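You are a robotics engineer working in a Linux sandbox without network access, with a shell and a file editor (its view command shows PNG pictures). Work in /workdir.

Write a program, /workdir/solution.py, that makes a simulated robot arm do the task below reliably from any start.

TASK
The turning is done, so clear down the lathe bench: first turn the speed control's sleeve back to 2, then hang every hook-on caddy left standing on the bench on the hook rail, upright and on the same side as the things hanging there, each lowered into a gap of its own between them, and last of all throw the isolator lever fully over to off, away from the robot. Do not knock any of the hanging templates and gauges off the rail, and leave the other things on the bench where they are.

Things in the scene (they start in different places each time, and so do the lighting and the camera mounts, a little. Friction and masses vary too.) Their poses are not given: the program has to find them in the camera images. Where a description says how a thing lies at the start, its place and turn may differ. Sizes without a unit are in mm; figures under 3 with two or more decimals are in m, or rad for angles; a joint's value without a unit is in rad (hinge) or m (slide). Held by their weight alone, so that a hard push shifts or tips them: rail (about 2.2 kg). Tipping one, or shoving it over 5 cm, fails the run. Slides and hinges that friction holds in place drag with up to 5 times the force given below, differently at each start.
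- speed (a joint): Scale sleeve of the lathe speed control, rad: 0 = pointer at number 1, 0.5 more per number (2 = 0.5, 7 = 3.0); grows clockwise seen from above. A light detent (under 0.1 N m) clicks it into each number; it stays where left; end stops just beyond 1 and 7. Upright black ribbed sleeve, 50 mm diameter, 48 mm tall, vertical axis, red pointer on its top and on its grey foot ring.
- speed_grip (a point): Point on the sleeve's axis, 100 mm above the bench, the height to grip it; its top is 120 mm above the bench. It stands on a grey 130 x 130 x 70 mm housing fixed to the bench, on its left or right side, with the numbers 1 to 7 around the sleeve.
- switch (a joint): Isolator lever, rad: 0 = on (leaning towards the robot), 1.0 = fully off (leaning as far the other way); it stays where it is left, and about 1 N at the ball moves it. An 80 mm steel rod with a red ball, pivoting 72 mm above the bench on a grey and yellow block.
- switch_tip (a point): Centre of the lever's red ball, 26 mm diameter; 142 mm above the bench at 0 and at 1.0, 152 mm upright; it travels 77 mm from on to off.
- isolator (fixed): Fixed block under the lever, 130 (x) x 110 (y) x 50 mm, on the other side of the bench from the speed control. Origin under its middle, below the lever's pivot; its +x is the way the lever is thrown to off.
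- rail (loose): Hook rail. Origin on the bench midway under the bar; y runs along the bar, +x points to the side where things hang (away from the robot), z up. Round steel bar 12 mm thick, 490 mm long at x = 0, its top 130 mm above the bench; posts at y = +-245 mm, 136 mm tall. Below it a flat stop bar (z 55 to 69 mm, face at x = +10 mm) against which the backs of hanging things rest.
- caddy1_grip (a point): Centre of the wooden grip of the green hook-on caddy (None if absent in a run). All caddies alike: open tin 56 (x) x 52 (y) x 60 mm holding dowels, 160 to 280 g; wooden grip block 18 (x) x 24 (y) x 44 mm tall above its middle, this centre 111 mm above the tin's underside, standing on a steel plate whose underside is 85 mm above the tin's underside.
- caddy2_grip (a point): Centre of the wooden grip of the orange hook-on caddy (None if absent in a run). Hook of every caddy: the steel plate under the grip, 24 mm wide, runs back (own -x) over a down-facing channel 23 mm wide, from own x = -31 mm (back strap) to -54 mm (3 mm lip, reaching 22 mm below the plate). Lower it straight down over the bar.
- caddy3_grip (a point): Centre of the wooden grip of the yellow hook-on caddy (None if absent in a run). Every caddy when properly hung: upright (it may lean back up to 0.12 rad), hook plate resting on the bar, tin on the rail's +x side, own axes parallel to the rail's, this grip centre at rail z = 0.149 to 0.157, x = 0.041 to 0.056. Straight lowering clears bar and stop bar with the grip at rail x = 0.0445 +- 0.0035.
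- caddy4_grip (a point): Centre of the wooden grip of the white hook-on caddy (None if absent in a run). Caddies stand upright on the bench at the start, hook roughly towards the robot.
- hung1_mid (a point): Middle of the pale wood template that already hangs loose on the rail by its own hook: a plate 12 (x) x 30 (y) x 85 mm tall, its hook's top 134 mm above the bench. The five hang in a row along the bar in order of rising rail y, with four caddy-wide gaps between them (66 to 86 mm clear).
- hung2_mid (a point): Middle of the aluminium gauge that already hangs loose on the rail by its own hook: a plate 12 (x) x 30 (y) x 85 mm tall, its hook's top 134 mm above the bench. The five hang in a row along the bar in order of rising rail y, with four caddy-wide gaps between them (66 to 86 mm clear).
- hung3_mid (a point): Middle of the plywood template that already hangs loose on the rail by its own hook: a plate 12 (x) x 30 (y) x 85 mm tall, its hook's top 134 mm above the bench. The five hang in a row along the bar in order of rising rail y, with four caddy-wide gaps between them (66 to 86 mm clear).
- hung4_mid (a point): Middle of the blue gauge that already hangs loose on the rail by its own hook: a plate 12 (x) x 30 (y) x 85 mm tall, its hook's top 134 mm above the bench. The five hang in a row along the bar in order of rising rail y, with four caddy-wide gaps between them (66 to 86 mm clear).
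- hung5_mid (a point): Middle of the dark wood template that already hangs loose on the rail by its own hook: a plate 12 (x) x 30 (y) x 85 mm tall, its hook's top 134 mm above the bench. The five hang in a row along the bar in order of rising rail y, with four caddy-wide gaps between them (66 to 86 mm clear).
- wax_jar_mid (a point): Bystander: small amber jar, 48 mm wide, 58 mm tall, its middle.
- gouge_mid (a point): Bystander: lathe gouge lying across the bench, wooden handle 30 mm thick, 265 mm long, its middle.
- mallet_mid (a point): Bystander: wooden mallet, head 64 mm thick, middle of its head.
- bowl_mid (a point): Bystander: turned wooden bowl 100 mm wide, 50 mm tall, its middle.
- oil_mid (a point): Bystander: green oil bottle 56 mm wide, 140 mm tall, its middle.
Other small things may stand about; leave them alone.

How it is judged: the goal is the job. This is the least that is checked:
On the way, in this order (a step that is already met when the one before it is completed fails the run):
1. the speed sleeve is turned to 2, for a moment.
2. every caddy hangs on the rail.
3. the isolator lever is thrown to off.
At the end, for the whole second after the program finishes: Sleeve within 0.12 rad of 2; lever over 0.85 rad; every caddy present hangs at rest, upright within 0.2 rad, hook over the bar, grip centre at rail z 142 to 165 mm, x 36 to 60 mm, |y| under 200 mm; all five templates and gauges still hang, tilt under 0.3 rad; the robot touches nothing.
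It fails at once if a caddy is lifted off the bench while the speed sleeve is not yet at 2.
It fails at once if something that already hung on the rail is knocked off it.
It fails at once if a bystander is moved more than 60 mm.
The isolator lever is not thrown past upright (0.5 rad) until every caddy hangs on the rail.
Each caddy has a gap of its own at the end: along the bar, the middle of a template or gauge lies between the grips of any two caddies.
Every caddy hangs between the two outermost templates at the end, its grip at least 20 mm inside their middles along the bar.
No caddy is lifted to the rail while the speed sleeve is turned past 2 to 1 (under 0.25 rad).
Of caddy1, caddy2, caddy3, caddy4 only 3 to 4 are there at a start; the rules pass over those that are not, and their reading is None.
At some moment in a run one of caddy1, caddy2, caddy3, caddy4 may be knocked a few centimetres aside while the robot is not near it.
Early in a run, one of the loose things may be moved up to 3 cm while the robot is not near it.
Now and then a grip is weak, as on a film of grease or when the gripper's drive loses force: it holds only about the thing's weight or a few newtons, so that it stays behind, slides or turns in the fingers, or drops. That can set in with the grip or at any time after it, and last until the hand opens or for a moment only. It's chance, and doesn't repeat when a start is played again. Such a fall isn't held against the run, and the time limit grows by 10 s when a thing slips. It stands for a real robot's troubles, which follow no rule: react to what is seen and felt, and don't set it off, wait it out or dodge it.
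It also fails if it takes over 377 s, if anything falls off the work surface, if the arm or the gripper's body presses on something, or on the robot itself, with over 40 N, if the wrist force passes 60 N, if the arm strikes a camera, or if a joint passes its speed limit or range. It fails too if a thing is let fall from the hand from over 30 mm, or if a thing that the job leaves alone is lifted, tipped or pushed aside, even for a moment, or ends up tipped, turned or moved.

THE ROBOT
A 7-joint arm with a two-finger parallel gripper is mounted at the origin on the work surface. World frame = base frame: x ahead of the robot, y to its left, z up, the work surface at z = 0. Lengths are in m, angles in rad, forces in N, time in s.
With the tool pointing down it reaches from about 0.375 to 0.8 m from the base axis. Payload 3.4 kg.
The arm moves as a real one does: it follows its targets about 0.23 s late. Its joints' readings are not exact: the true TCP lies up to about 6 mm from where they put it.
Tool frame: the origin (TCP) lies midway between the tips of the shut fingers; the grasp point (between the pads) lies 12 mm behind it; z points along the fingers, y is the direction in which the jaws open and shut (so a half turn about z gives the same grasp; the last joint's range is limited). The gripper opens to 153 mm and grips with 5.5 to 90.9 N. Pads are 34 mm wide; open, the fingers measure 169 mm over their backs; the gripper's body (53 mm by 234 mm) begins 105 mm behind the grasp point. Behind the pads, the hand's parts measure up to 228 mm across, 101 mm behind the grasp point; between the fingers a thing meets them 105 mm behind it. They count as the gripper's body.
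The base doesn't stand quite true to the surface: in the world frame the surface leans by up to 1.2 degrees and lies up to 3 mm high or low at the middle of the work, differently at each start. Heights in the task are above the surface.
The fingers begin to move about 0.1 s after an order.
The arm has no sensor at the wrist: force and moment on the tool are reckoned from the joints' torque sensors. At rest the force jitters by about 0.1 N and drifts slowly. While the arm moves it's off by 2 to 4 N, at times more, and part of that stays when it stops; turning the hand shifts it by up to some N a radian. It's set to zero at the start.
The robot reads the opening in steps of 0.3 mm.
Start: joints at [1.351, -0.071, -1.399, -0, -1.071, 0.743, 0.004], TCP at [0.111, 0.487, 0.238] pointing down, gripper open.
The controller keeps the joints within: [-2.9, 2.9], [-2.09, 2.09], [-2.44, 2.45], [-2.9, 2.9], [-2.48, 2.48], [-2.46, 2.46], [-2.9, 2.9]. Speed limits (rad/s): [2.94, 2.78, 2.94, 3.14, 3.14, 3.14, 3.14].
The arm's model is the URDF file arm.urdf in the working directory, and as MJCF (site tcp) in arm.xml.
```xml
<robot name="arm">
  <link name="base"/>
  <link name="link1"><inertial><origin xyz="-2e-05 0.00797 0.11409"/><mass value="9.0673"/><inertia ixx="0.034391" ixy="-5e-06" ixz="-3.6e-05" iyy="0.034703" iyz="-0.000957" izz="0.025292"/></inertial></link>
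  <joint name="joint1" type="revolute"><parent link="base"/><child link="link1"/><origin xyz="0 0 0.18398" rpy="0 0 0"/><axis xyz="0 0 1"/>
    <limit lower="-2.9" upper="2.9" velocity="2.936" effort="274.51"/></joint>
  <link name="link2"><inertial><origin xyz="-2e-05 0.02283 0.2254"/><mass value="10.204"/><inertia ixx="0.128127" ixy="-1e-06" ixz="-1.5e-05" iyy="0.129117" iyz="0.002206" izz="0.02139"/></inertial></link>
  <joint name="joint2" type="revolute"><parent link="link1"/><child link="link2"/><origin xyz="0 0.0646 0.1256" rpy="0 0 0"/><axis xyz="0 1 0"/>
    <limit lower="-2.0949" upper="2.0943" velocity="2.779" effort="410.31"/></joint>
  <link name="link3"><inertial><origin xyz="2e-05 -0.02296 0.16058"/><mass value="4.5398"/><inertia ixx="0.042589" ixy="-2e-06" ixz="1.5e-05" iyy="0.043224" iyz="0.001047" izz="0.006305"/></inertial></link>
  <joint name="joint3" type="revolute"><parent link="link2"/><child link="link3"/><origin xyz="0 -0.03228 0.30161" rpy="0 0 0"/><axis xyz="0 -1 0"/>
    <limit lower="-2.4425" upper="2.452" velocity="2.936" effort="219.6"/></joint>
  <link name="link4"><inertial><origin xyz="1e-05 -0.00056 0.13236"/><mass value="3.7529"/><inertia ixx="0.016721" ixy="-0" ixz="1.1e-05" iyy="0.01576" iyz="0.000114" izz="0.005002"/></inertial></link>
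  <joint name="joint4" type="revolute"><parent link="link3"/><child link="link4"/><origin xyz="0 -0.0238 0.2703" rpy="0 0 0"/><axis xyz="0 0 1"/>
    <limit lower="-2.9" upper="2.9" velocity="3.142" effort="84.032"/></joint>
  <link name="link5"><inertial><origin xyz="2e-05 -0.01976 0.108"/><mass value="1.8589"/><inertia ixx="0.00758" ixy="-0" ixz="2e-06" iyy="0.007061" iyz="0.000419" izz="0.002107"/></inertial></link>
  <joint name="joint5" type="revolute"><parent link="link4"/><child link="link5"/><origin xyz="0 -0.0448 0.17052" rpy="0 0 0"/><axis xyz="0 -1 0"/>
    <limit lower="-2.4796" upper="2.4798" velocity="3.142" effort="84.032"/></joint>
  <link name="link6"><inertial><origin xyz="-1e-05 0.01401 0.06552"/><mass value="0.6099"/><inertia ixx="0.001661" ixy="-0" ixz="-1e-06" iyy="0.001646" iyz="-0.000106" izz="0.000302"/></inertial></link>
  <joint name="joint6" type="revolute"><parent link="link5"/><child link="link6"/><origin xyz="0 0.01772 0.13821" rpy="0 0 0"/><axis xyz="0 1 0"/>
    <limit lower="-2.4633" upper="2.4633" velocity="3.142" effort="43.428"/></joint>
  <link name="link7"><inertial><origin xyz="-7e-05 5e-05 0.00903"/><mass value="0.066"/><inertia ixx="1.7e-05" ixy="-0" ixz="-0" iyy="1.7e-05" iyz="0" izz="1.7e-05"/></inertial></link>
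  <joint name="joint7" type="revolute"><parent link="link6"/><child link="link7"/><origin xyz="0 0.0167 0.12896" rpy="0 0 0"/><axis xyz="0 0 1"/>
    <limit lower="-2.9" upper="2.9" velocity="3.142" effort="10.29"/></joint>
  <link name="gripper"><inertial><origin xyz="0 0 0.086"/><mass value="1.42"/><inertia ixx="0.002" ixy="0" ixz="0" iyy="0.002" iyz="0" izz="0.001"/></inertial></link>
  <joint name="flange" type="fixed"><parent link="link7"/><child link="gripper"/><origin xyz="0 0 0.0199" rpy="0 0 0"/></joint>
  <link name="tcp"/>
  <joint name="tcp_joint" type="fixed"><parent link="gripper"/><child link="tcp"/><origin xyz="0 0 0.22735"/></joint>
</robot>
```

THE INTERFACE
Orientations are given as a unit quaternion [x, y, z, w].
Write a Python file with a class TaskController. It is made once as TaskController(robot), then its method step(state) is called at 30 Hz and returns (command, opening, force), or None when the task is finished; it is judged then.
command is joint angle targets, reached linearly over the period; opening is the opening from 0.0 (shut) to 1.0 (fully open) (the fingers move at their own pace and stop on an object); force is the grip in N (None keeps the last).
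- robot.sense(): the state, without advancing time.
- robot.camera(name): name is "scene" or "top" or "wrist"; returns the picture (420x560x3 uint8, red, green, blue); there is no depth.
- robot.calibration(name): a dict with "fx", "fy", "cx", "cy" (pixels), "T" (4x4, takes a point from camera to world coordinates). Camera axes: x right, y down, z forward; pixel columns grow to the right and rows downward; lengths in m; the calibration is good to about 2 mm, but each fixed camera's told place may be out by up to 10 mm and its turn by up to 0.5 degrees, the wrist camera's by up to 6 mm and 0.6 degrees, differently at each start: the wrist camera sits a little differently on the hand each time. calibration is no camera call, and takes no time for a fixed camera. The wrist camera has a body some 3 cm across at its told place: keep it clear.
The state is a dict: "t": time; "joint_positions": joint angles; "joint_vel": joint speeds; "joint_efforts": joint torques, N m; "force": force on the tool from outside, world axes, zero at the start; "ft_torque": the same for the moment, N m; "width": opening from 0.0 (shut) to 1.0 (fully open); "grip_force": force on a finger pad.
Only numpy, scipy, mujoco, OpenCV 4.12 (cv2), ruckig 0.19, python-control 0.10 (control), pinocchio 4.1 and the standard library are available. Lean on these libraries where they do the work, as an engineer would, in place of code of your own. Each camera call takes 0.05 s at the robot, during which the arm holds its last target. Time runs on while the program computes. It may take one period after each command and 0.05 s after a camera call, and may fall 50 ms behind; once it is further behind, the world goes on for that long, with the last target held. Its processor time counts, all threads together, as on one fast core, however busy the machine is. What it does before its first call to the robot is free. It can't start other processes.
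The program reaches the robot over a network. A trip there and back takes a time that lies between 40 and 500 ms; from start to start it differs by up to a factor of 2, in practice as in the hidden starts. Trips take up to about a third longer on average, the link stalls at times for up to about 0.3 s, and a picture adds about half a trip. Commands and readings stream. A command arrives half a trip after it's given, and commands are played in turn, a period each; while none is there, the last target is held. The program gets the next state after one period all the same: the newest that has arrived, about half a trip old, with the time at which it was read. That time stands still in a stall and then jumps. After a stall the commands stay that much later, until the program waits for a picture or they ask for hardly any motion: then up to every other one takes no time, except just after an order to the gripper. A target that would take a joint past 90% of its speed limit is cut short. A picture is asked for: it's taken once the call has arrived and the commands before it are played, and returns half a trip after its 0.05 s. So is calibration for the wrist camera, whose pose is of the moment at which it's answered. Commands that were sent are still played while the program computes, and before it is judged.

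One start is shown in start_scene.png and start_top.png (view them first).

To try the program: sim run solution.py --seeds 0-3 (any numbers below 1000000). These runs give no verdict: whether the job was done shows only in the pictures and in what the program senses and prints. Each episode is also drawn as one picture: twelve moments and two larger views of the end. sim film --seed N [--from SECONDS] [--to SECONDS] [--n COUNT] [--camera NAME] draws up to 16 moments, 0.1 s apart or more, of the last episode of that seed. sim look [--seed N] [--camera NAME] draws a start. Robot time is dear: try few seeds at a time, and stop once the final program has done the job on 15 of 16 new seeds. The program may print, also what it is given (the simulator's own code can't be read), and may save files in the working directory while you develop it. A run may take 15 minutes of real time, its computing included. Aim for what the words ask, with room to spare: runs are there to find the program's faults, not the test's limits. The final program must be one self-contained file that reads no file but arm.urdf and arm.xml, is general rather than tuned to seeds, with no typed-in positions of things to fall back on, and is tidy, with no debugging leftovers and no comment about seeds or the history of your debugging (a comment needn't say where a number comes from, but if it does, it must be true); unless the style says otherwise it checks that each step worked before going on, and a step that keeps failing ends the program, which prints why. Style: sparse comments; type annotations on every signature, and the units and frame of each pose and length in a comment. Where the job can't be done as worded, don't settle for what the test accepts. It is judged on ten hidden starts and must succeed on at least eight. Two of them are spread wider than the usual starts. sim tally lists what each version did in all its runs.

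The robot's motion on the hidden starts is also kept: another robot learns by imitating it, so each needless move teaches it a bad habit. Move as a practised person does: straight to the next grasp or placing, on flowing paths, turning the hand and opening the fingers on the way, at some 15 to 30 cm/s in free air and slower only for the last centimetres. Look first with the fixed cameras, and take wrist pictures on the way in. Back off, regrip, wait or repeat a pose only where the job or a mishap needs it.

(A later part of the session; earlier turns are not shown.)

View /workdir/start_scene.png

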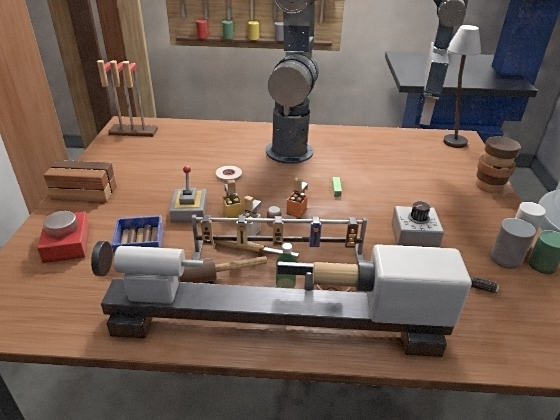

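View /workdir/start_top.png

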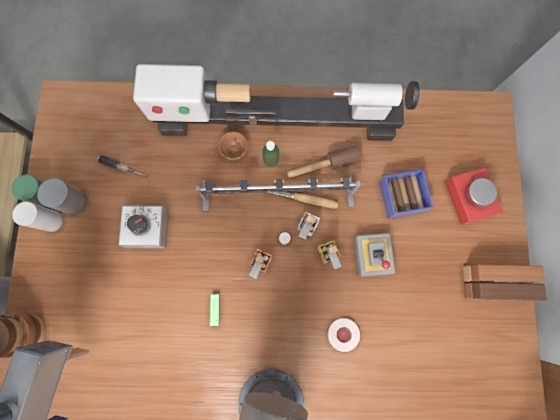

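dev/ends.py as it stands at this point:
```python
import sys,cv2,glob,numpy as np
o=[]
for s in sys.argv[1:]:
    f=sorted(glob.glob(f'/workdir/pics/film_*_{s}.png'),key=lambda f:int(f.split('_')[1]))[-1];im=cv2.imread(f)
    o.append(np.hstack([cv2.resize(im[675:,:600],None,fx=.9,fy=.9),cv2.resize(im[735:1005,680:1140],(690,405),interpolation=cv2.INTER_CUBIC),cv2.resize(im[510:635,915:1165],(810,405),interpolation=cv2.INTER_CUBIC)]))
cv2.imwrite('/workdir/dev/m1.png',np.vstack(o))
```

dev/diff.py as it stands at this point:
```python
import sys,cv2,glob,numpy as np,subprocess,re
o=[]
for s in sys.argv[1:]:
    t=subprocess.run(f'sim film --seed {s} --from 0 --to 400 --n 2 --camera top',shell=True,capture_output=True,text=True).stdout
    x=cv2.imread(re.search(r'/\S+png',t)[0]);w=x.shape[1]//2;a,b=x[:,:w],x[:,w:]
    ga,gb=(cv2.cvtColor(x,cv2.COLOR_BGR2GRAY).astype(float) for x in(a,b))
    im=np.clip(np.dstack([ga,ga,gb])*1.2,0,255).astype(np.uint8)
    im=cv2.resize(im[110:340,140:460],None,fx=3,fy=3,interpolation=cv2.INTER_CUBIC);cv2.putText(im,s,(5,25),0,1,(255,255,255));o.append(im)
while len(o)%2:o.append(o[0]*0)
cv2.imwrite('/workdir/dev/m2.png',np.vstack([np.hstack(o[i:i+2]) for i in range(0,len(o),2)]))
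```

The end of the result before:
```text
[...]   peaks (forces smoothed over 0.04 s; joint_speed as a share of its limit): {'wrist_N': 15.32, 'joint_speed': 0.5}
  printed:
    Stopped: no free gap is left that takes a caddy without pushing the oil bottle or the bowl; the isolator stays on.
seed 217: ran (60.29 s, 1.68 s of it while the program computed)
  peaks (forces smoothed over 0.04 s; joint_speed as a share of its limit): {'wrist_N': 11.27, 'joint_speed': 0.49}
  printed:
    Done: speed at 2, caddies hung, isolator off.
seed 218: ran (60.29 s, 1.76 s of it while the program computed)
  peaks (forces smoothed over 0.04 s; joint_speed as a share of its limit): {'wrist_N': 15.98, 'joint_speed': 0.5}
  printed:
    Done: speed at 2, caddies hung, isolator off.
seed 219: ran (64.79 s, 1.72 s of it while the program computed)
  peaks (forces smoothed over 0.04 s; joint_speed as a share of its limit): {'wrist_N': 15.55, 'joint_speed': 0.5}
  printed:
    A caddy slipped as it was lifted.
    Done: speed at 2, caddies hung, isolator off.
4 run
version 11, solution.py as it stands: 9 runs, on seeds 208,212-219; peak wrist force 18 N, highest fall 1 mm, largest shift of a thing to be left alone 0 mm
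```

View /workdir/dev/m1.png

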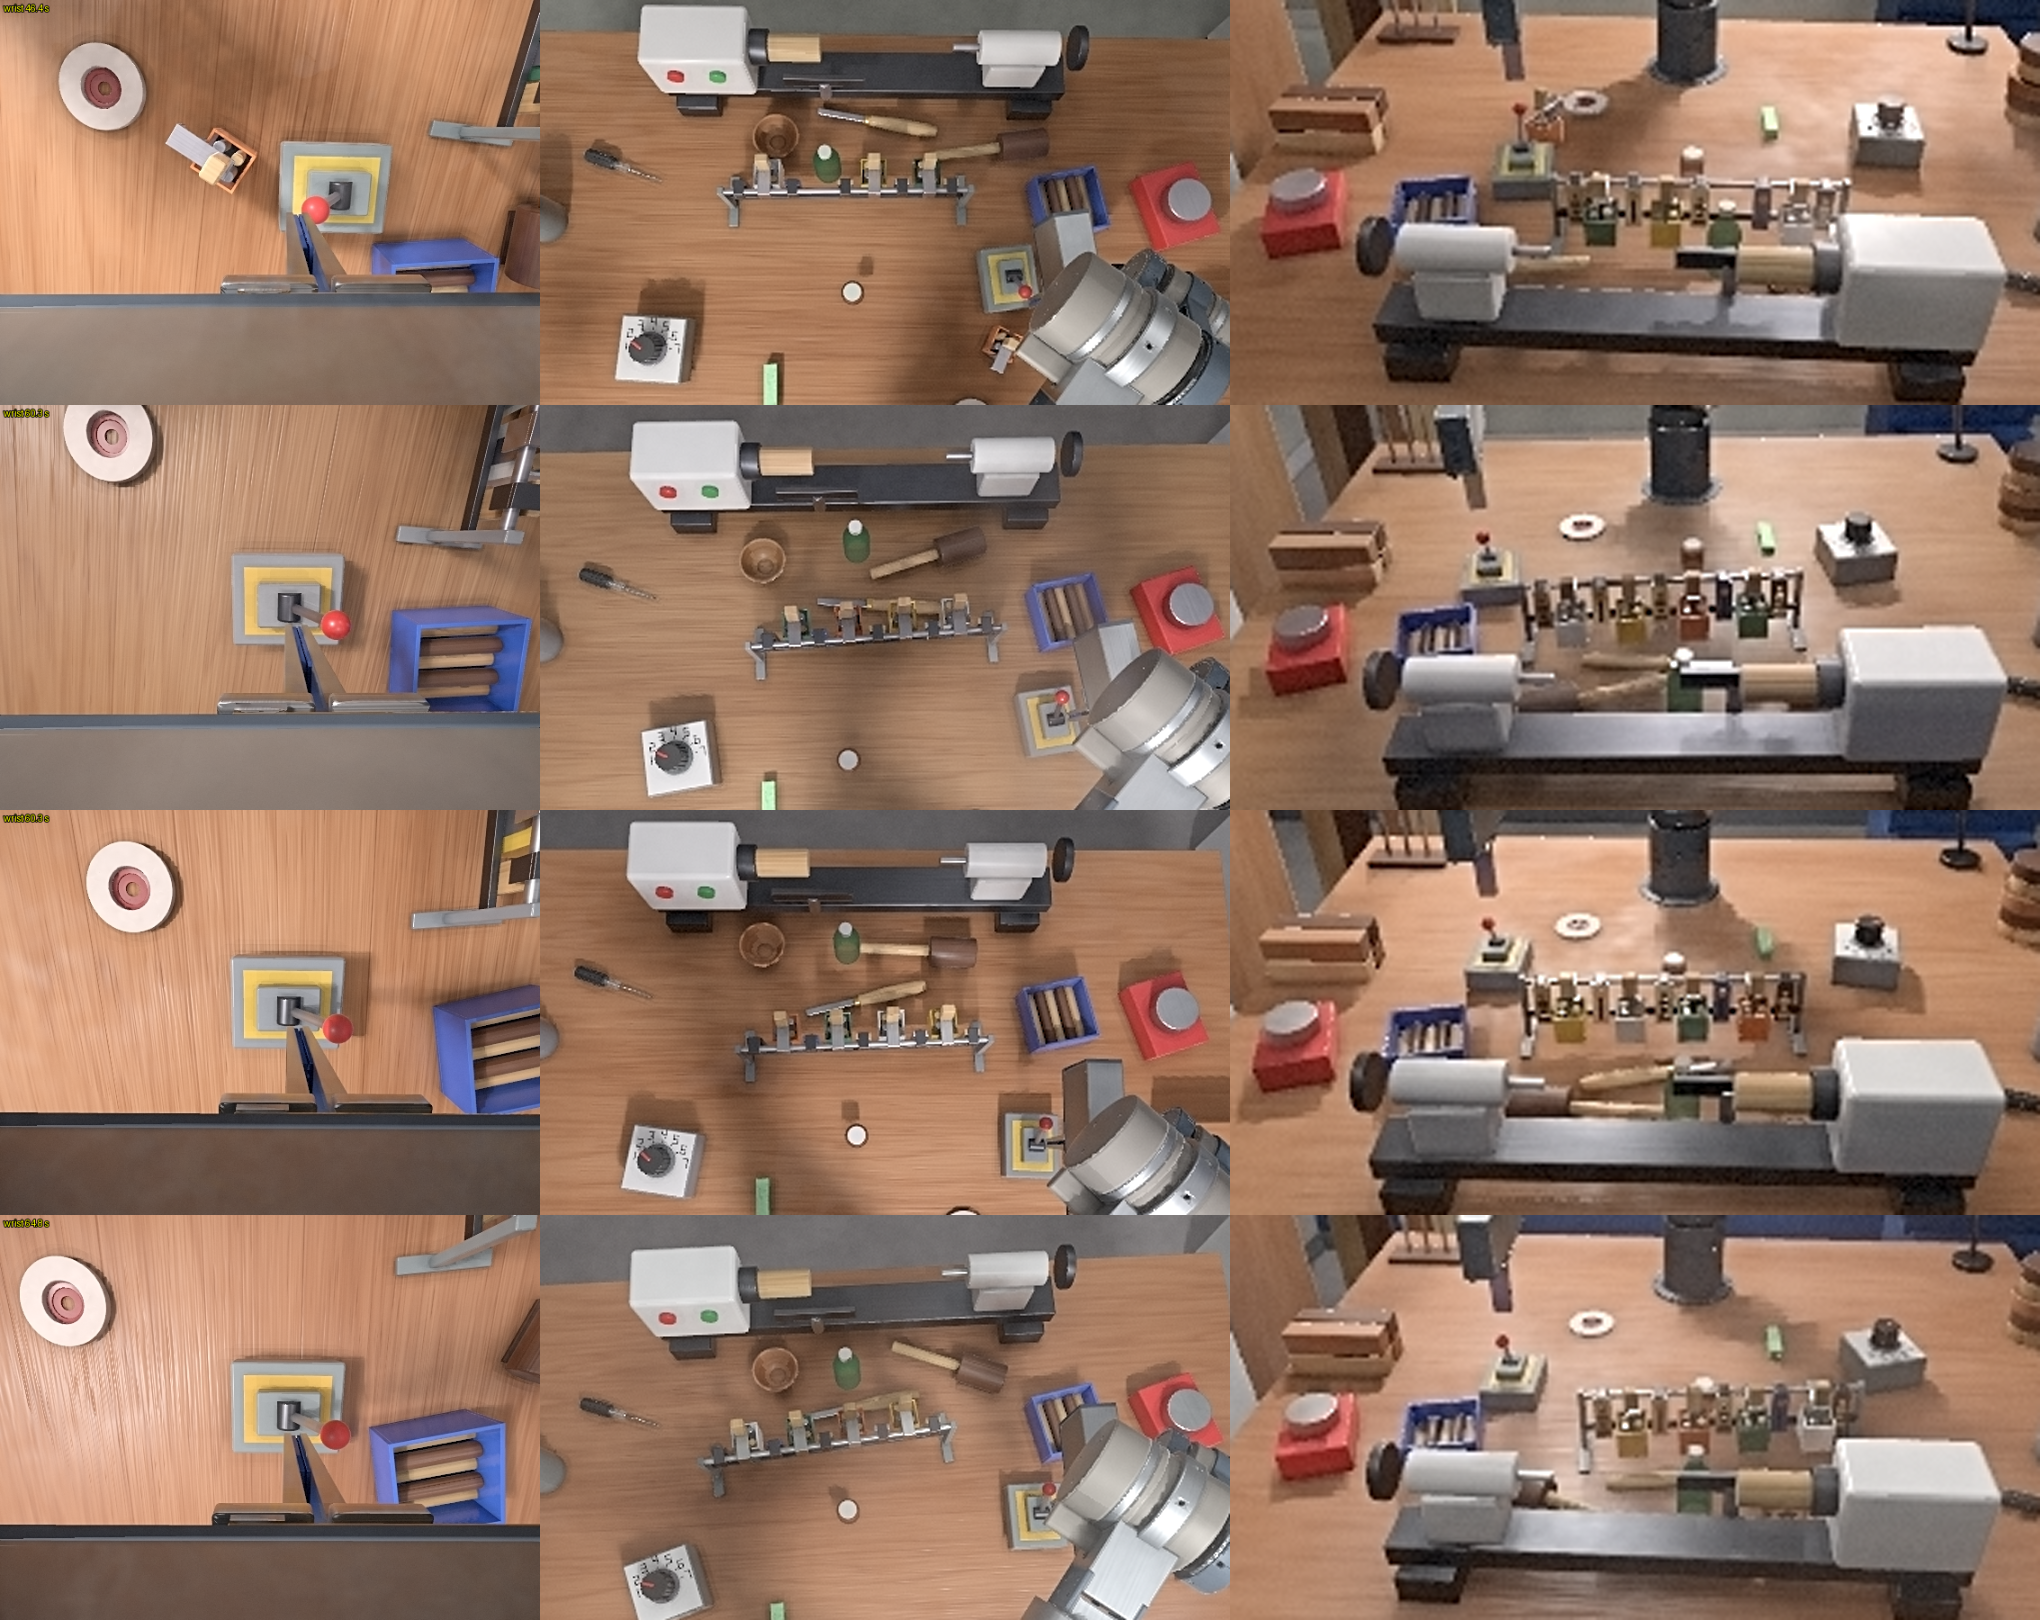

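```bash
cd /workdir && sim run solution.py --seeds 220-223 | grep -v drawn; sim tally | grep "as it stands"; python dev/ends.py 220 221 222 223
```

View /workdir/dev/m1.png

```text
seed 220: ran (63.06 s, 2.24 s of it while the program computed)
  peaks (forces smoothed over 0.04 s; joint_speed as a share of its limit): {'wrist_N': 17.34, 'joint_speed': 0.5}
  printed:
    A caddy is not where it was expected.
    Done: speed at 2, caddies hung, isolator off.
seed 221: ran (51.59 s, 1.52 s of it while the program computed)
  peaks (forces smoothed over 0.04 s; joint_speed as a share of its limit): {'wrist_N': 13.67, 'joint_speed': 0.5}
  printed:
    Done: speed at 2, caddies hung, isolator off.
seed 222: ran (48.6 s, 1.48 s of it while the program computed)
  peaks (forces smoothed over 0.04 s; joint_speed as a share of its limit): {'wrist_N': 15.3, 'joint_speed': 0.5}
  printed:
    Done: speed at 2, caddies hung, isolator off.
seed 223: ran (63.61 s, 1.7 s of it while the program computed)
  peaks (forces smoothed over 0.04 s; joint_speed as a share of its limit): {'wrist_N': 14.51, 'joint_speed': 0.5}
  printed:
    Done: speed at 2, caddies hung, isolator off.
4 run
version 11, solution.py as it stands: 13 runs, on seeds 208,212-223; peak wrist force 18 N, highest fall 2 mm, largest shift of a thing to be left alone 0 mm
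```

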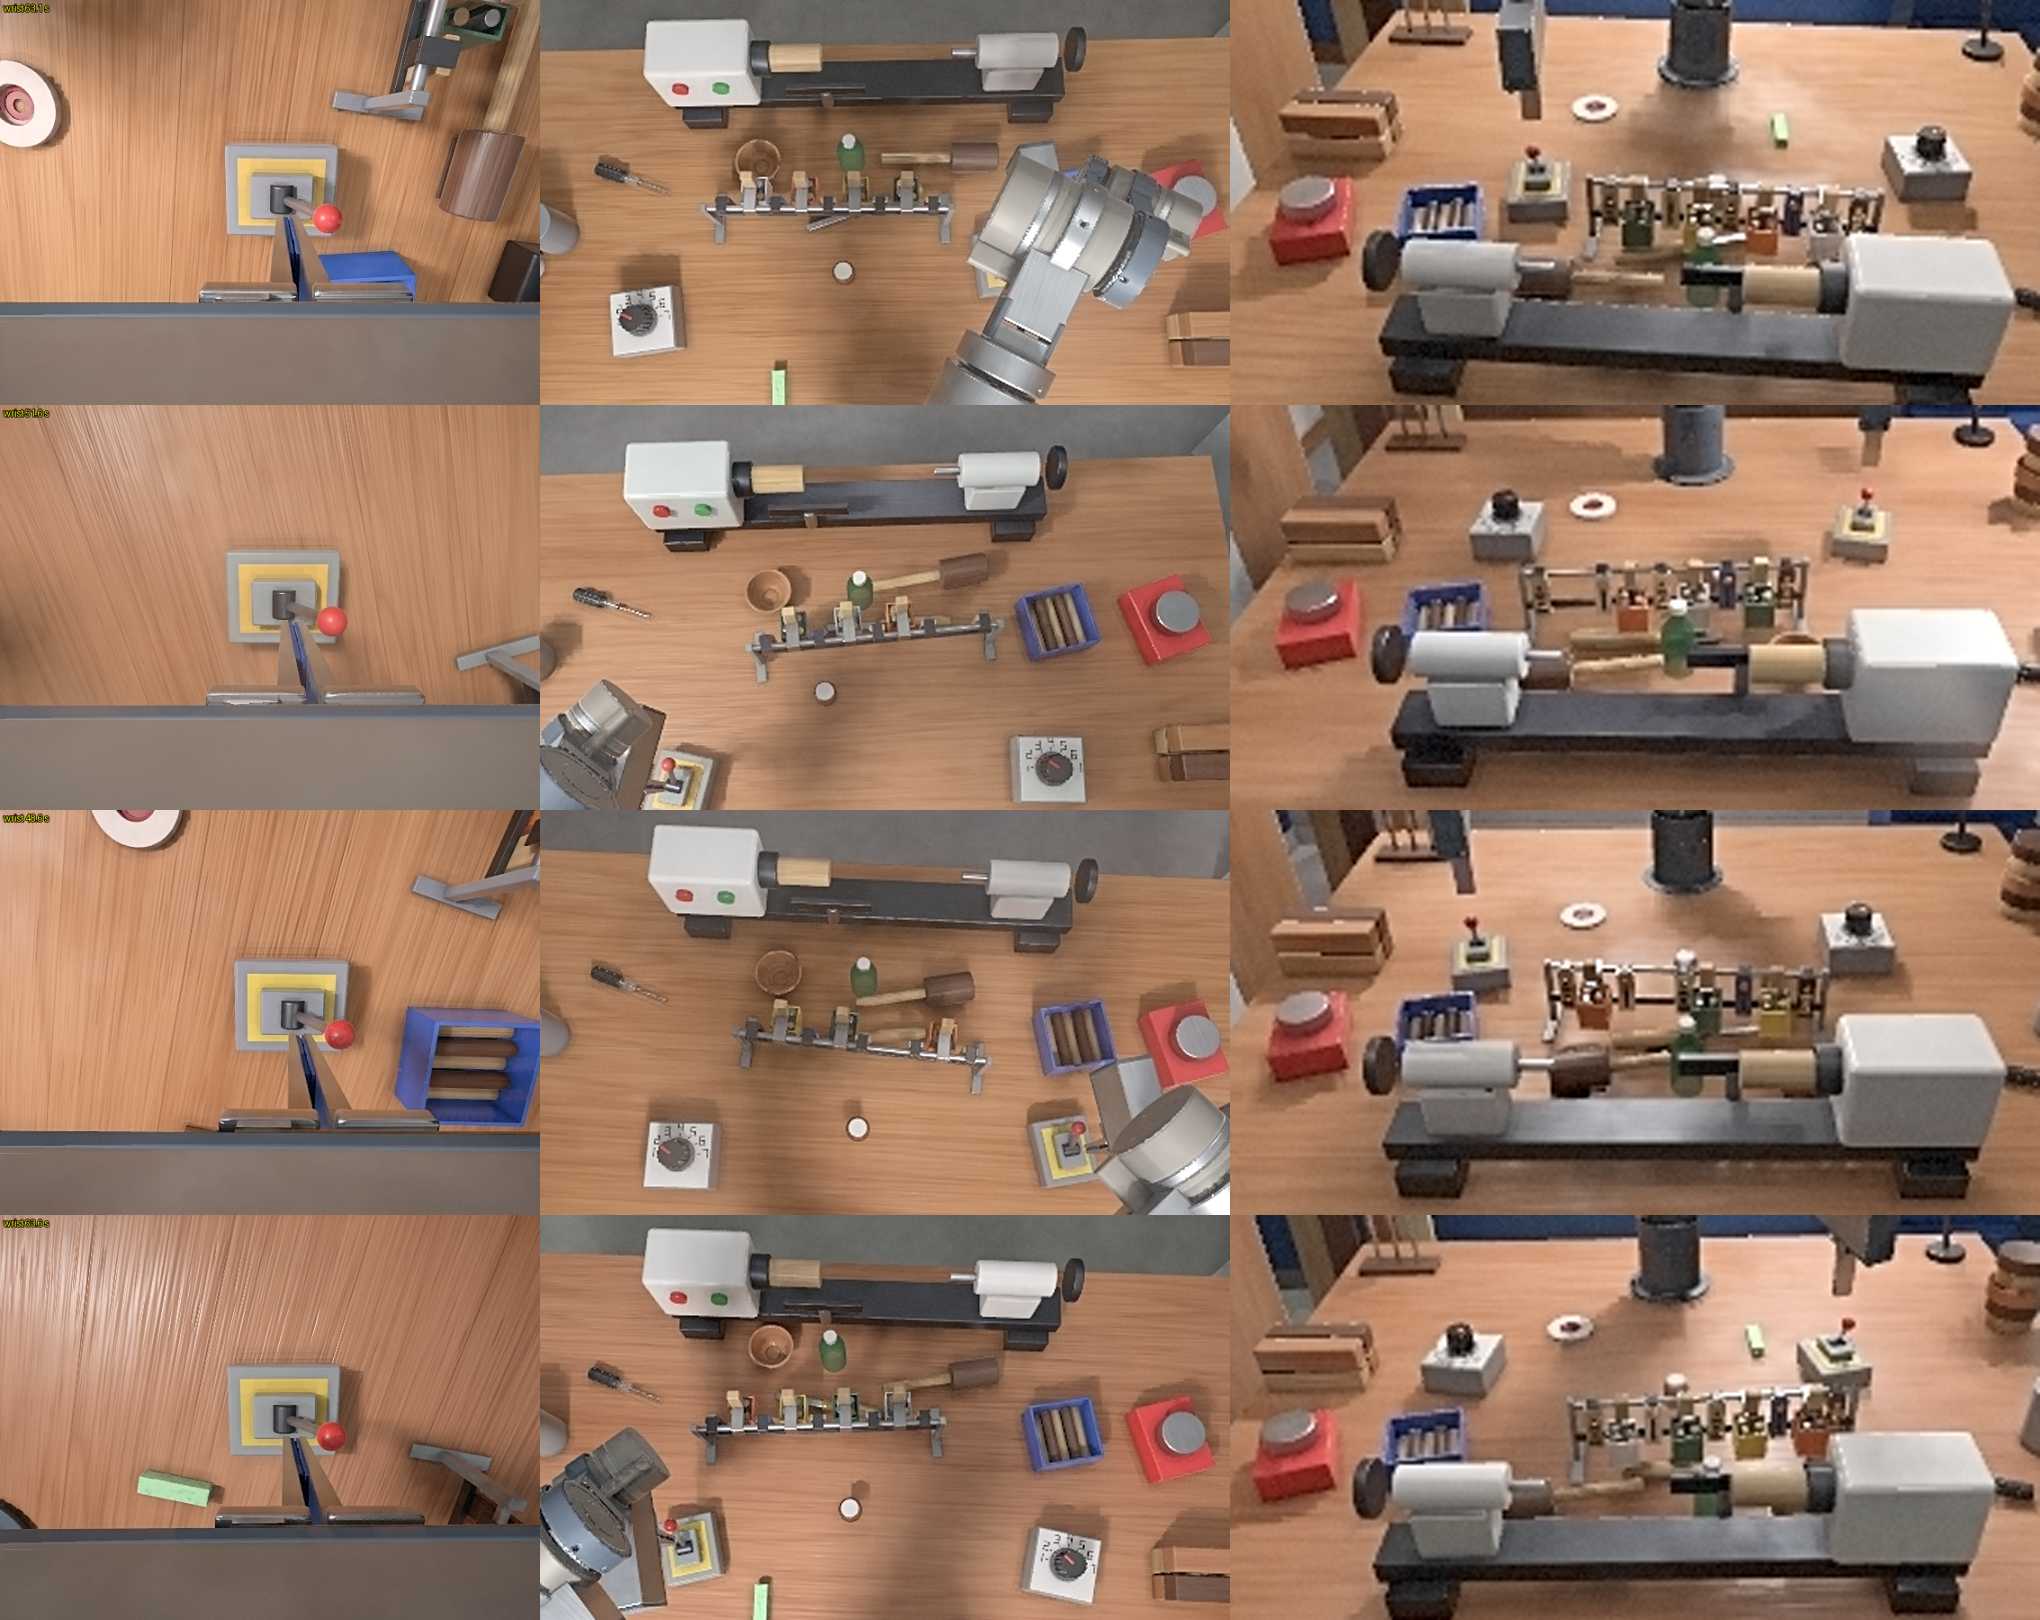

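```bash
cd /workdir && sim run solution.py --seeds 224-227 | grep -v drawn; sim tally | grep "as it stands"; python dev/ends.py 224 225 226 227; cp $(sim film --seed 220 --from 9 --to 50 --n 16 --camera wrist | grep -o '/\S*png') dev/m2.png
```

View /workdir/dev/m1.png

View /workdir/dev/m2.png

```text
seed 224: ran (51.9 s, 1.57 s of it while the program computed)
  peaks (forces smoothed over 0.04 s; joint_speed as a share of its limit): {'wrist_N': 15.62, 'joint_speed': 0.5}
  printed:
    Done: speed at 2, caddies hung, isolator off.
seed 225: ran (58.79 s, 1.67 s of it while the program computed)
  peaks (forces smoothed over 0.04 s; joint_speed as a share of its limit): {'wrist_N': 13.37, 'joint_speed': 0.5}
  printed:
    Done: speed at 2, caddies hung, isolator off.
seed 226: ran (51.0 s, 1.55 s of it while the program computed)
  peaks (forces smoothed over 0.04 s; joint_speed as a share of its limit): {'wrist_N': 11.86, 'joint_speed': 0.49}
  printed:
    Done: speed at 2, caddies hung, isolator off.
seed 227: ran (55.63 s, 1.52 s of it while the program computed)
  peaks (forces smoothed over 0.04 s; joint_speed as a share of its limit): {'wrist_N': 17.4, 'joint_speed': 0.49}
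  printed:
    Done: speed at 2, caddies hung, isolator off.
4 run
version 11, solution.py as it stands: 17 runs, on seeds 208,212-227; peak wrist force 18 N, highest fall 2 mm, largest shift of a thing to be left alone 6 mm
```

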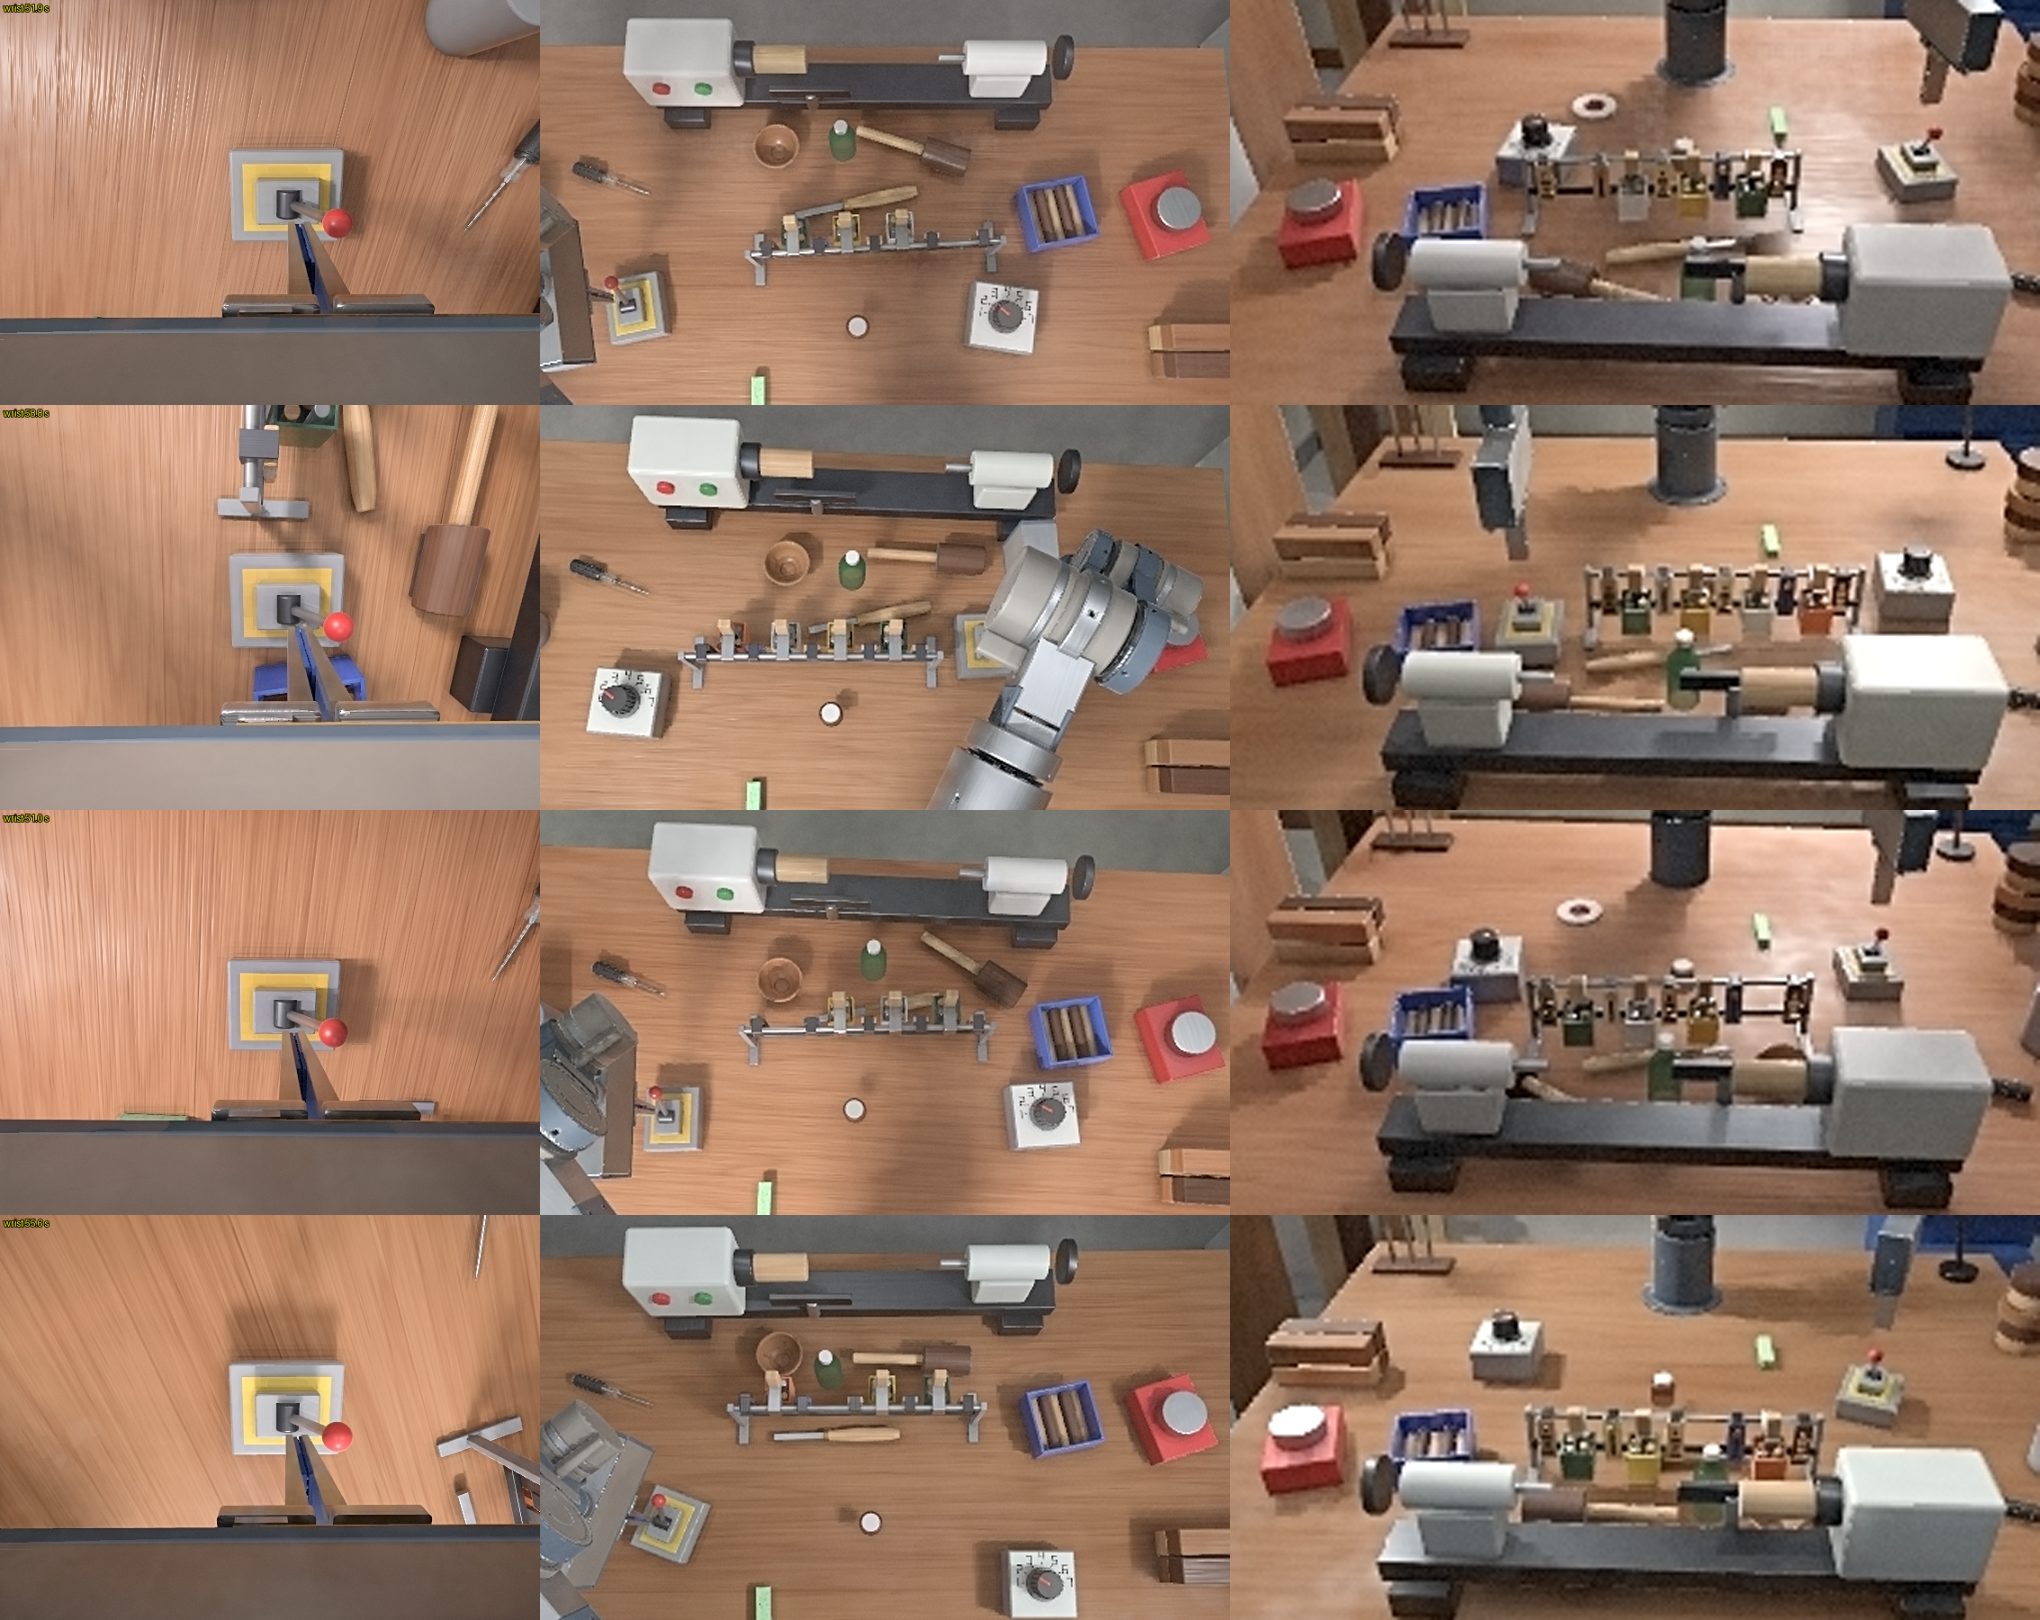

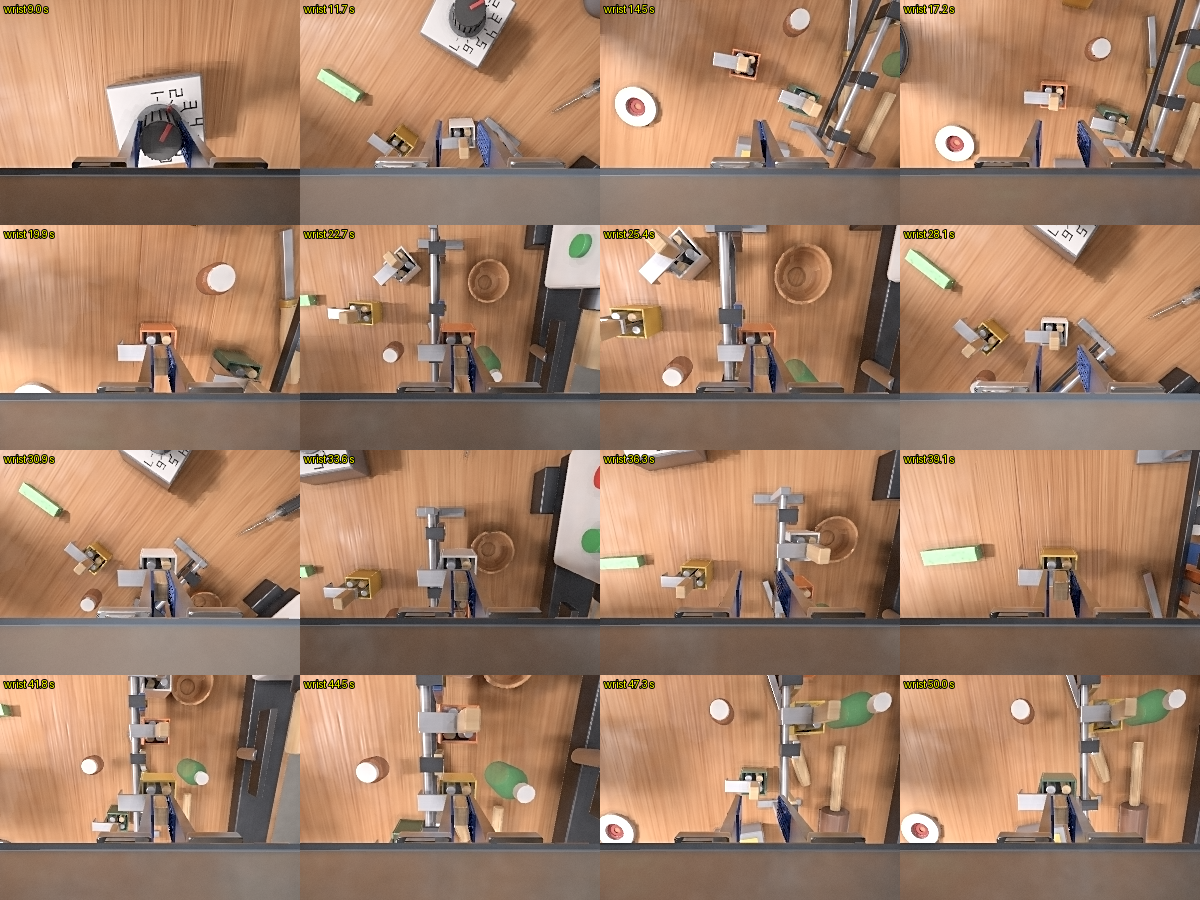

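```bash
cd /workdir && python dev/diff.py 224 225 226 227; md5sum solution.py; grep -n -i "seed\|debug\|pickle\|open(" solution.py; grep -n "print(" solution.py
```

View /workdir/dev/m2.png

```text
114b1c5023f6a78de2f49d1194b38391  solution.py
734:            print("Done: speed at 2, caddies hung, isolator off.")
737:            print(f"Stopped: {failure}.")
929:                    print("A caddy is not where it was expected.")
934:                print("The grip on a caddy did not hold.")
1031:            print("A caddy slipped as it was lifted.")
1049:            print("A caddy fell out of the fingers.")
1051:        print("A gap has no room for the caddy.")
1078:            print("A caddy caught on the way down.")
```

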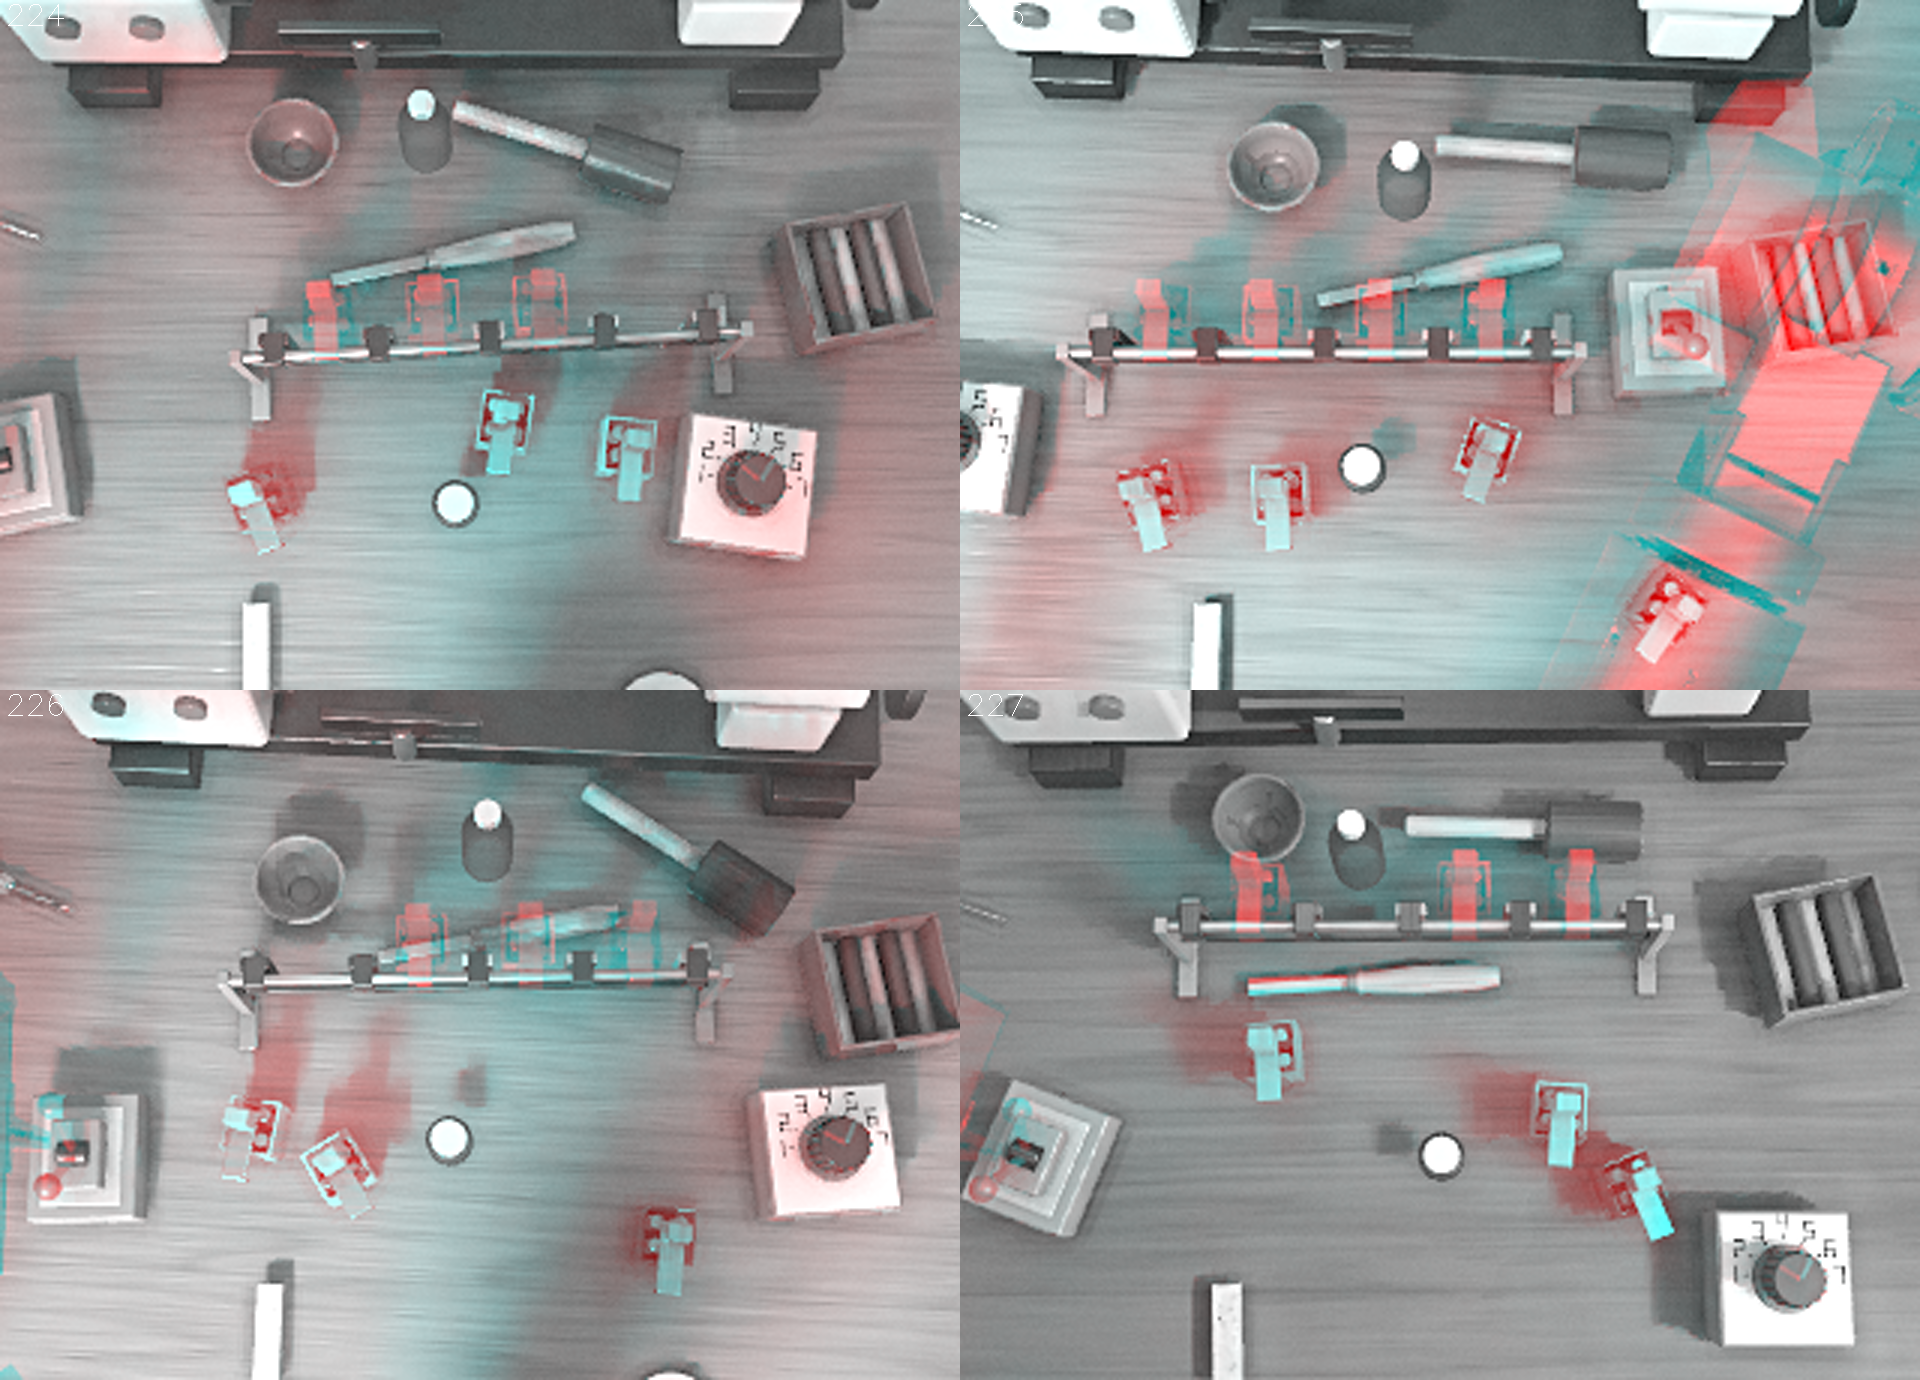

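```bash
cd /workdir && python - <<'E'
import subprocess,re,cv2,numpy as np
T=[]
for a,b in((0,6),(12,18),(24,30),(34,36)):
    t=subprocess.run(f'sim film --seed 227 --from {a} --to {b} --n 2 --camera top',shell=True,capture_output=True,text=True).stdout
    x=cv2.imread(re.search(r'/\S+png',t)[0])
    for k,s in((0,a),(600,b)):
        z=cv2.resize(x[170:270,k+200:k+340],None,fx=3.4,fy=3.4,interpolation=cv2.INTER_CUBIC);z[::34]//=2;cv2.putText(z,f'{s}s',(5,25),0,1,(255,255,255));T.append(z)
cv2.imwrite('dev/m1.png',np.vstack([np.hstack(T[:4]),np.hstack(T[4:])]))
E
```

View /workdir/dev/m1.png

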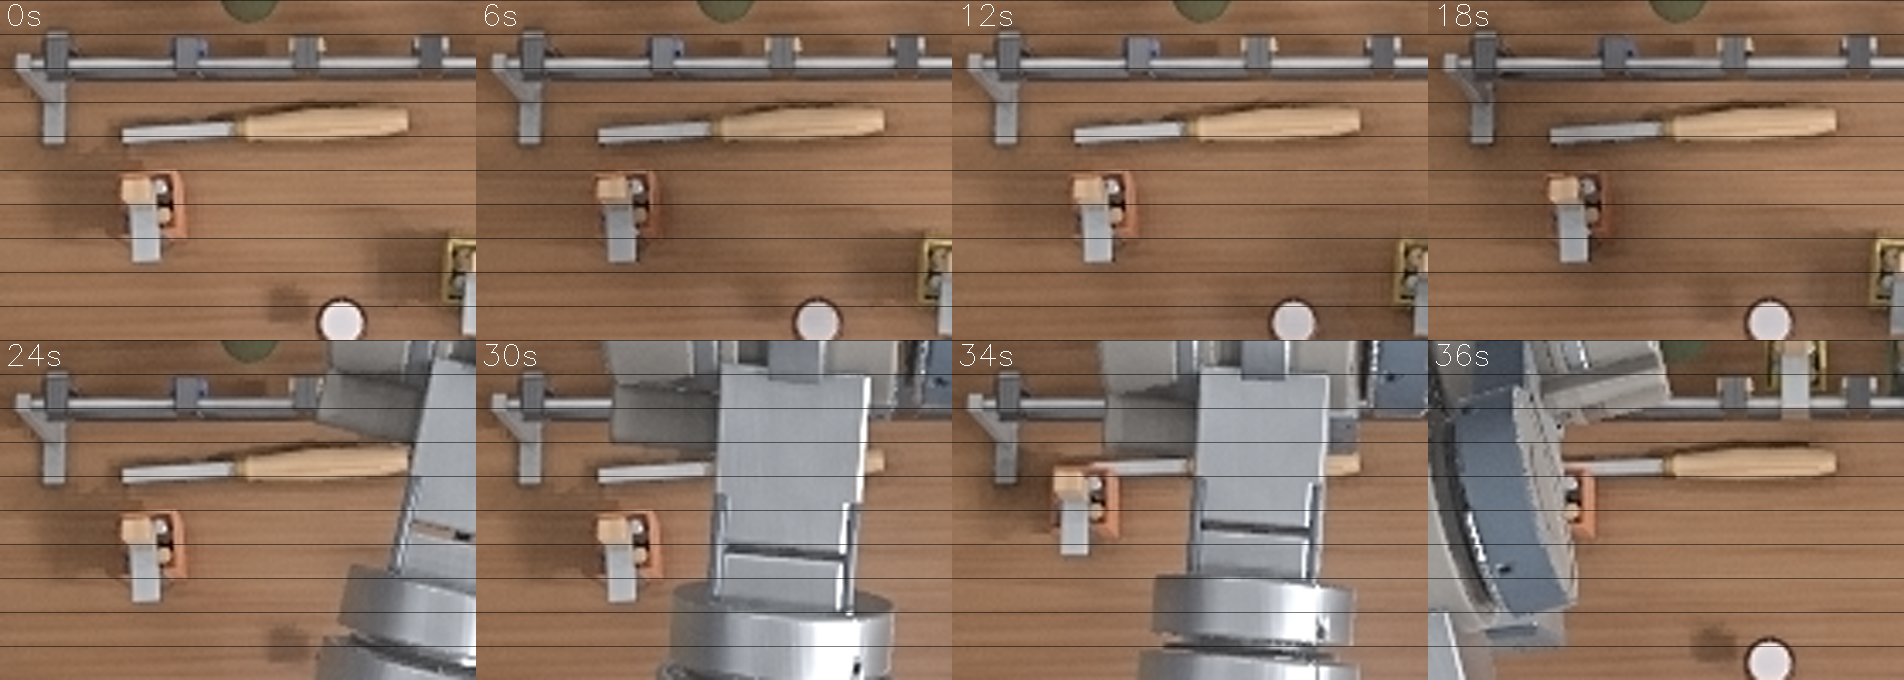

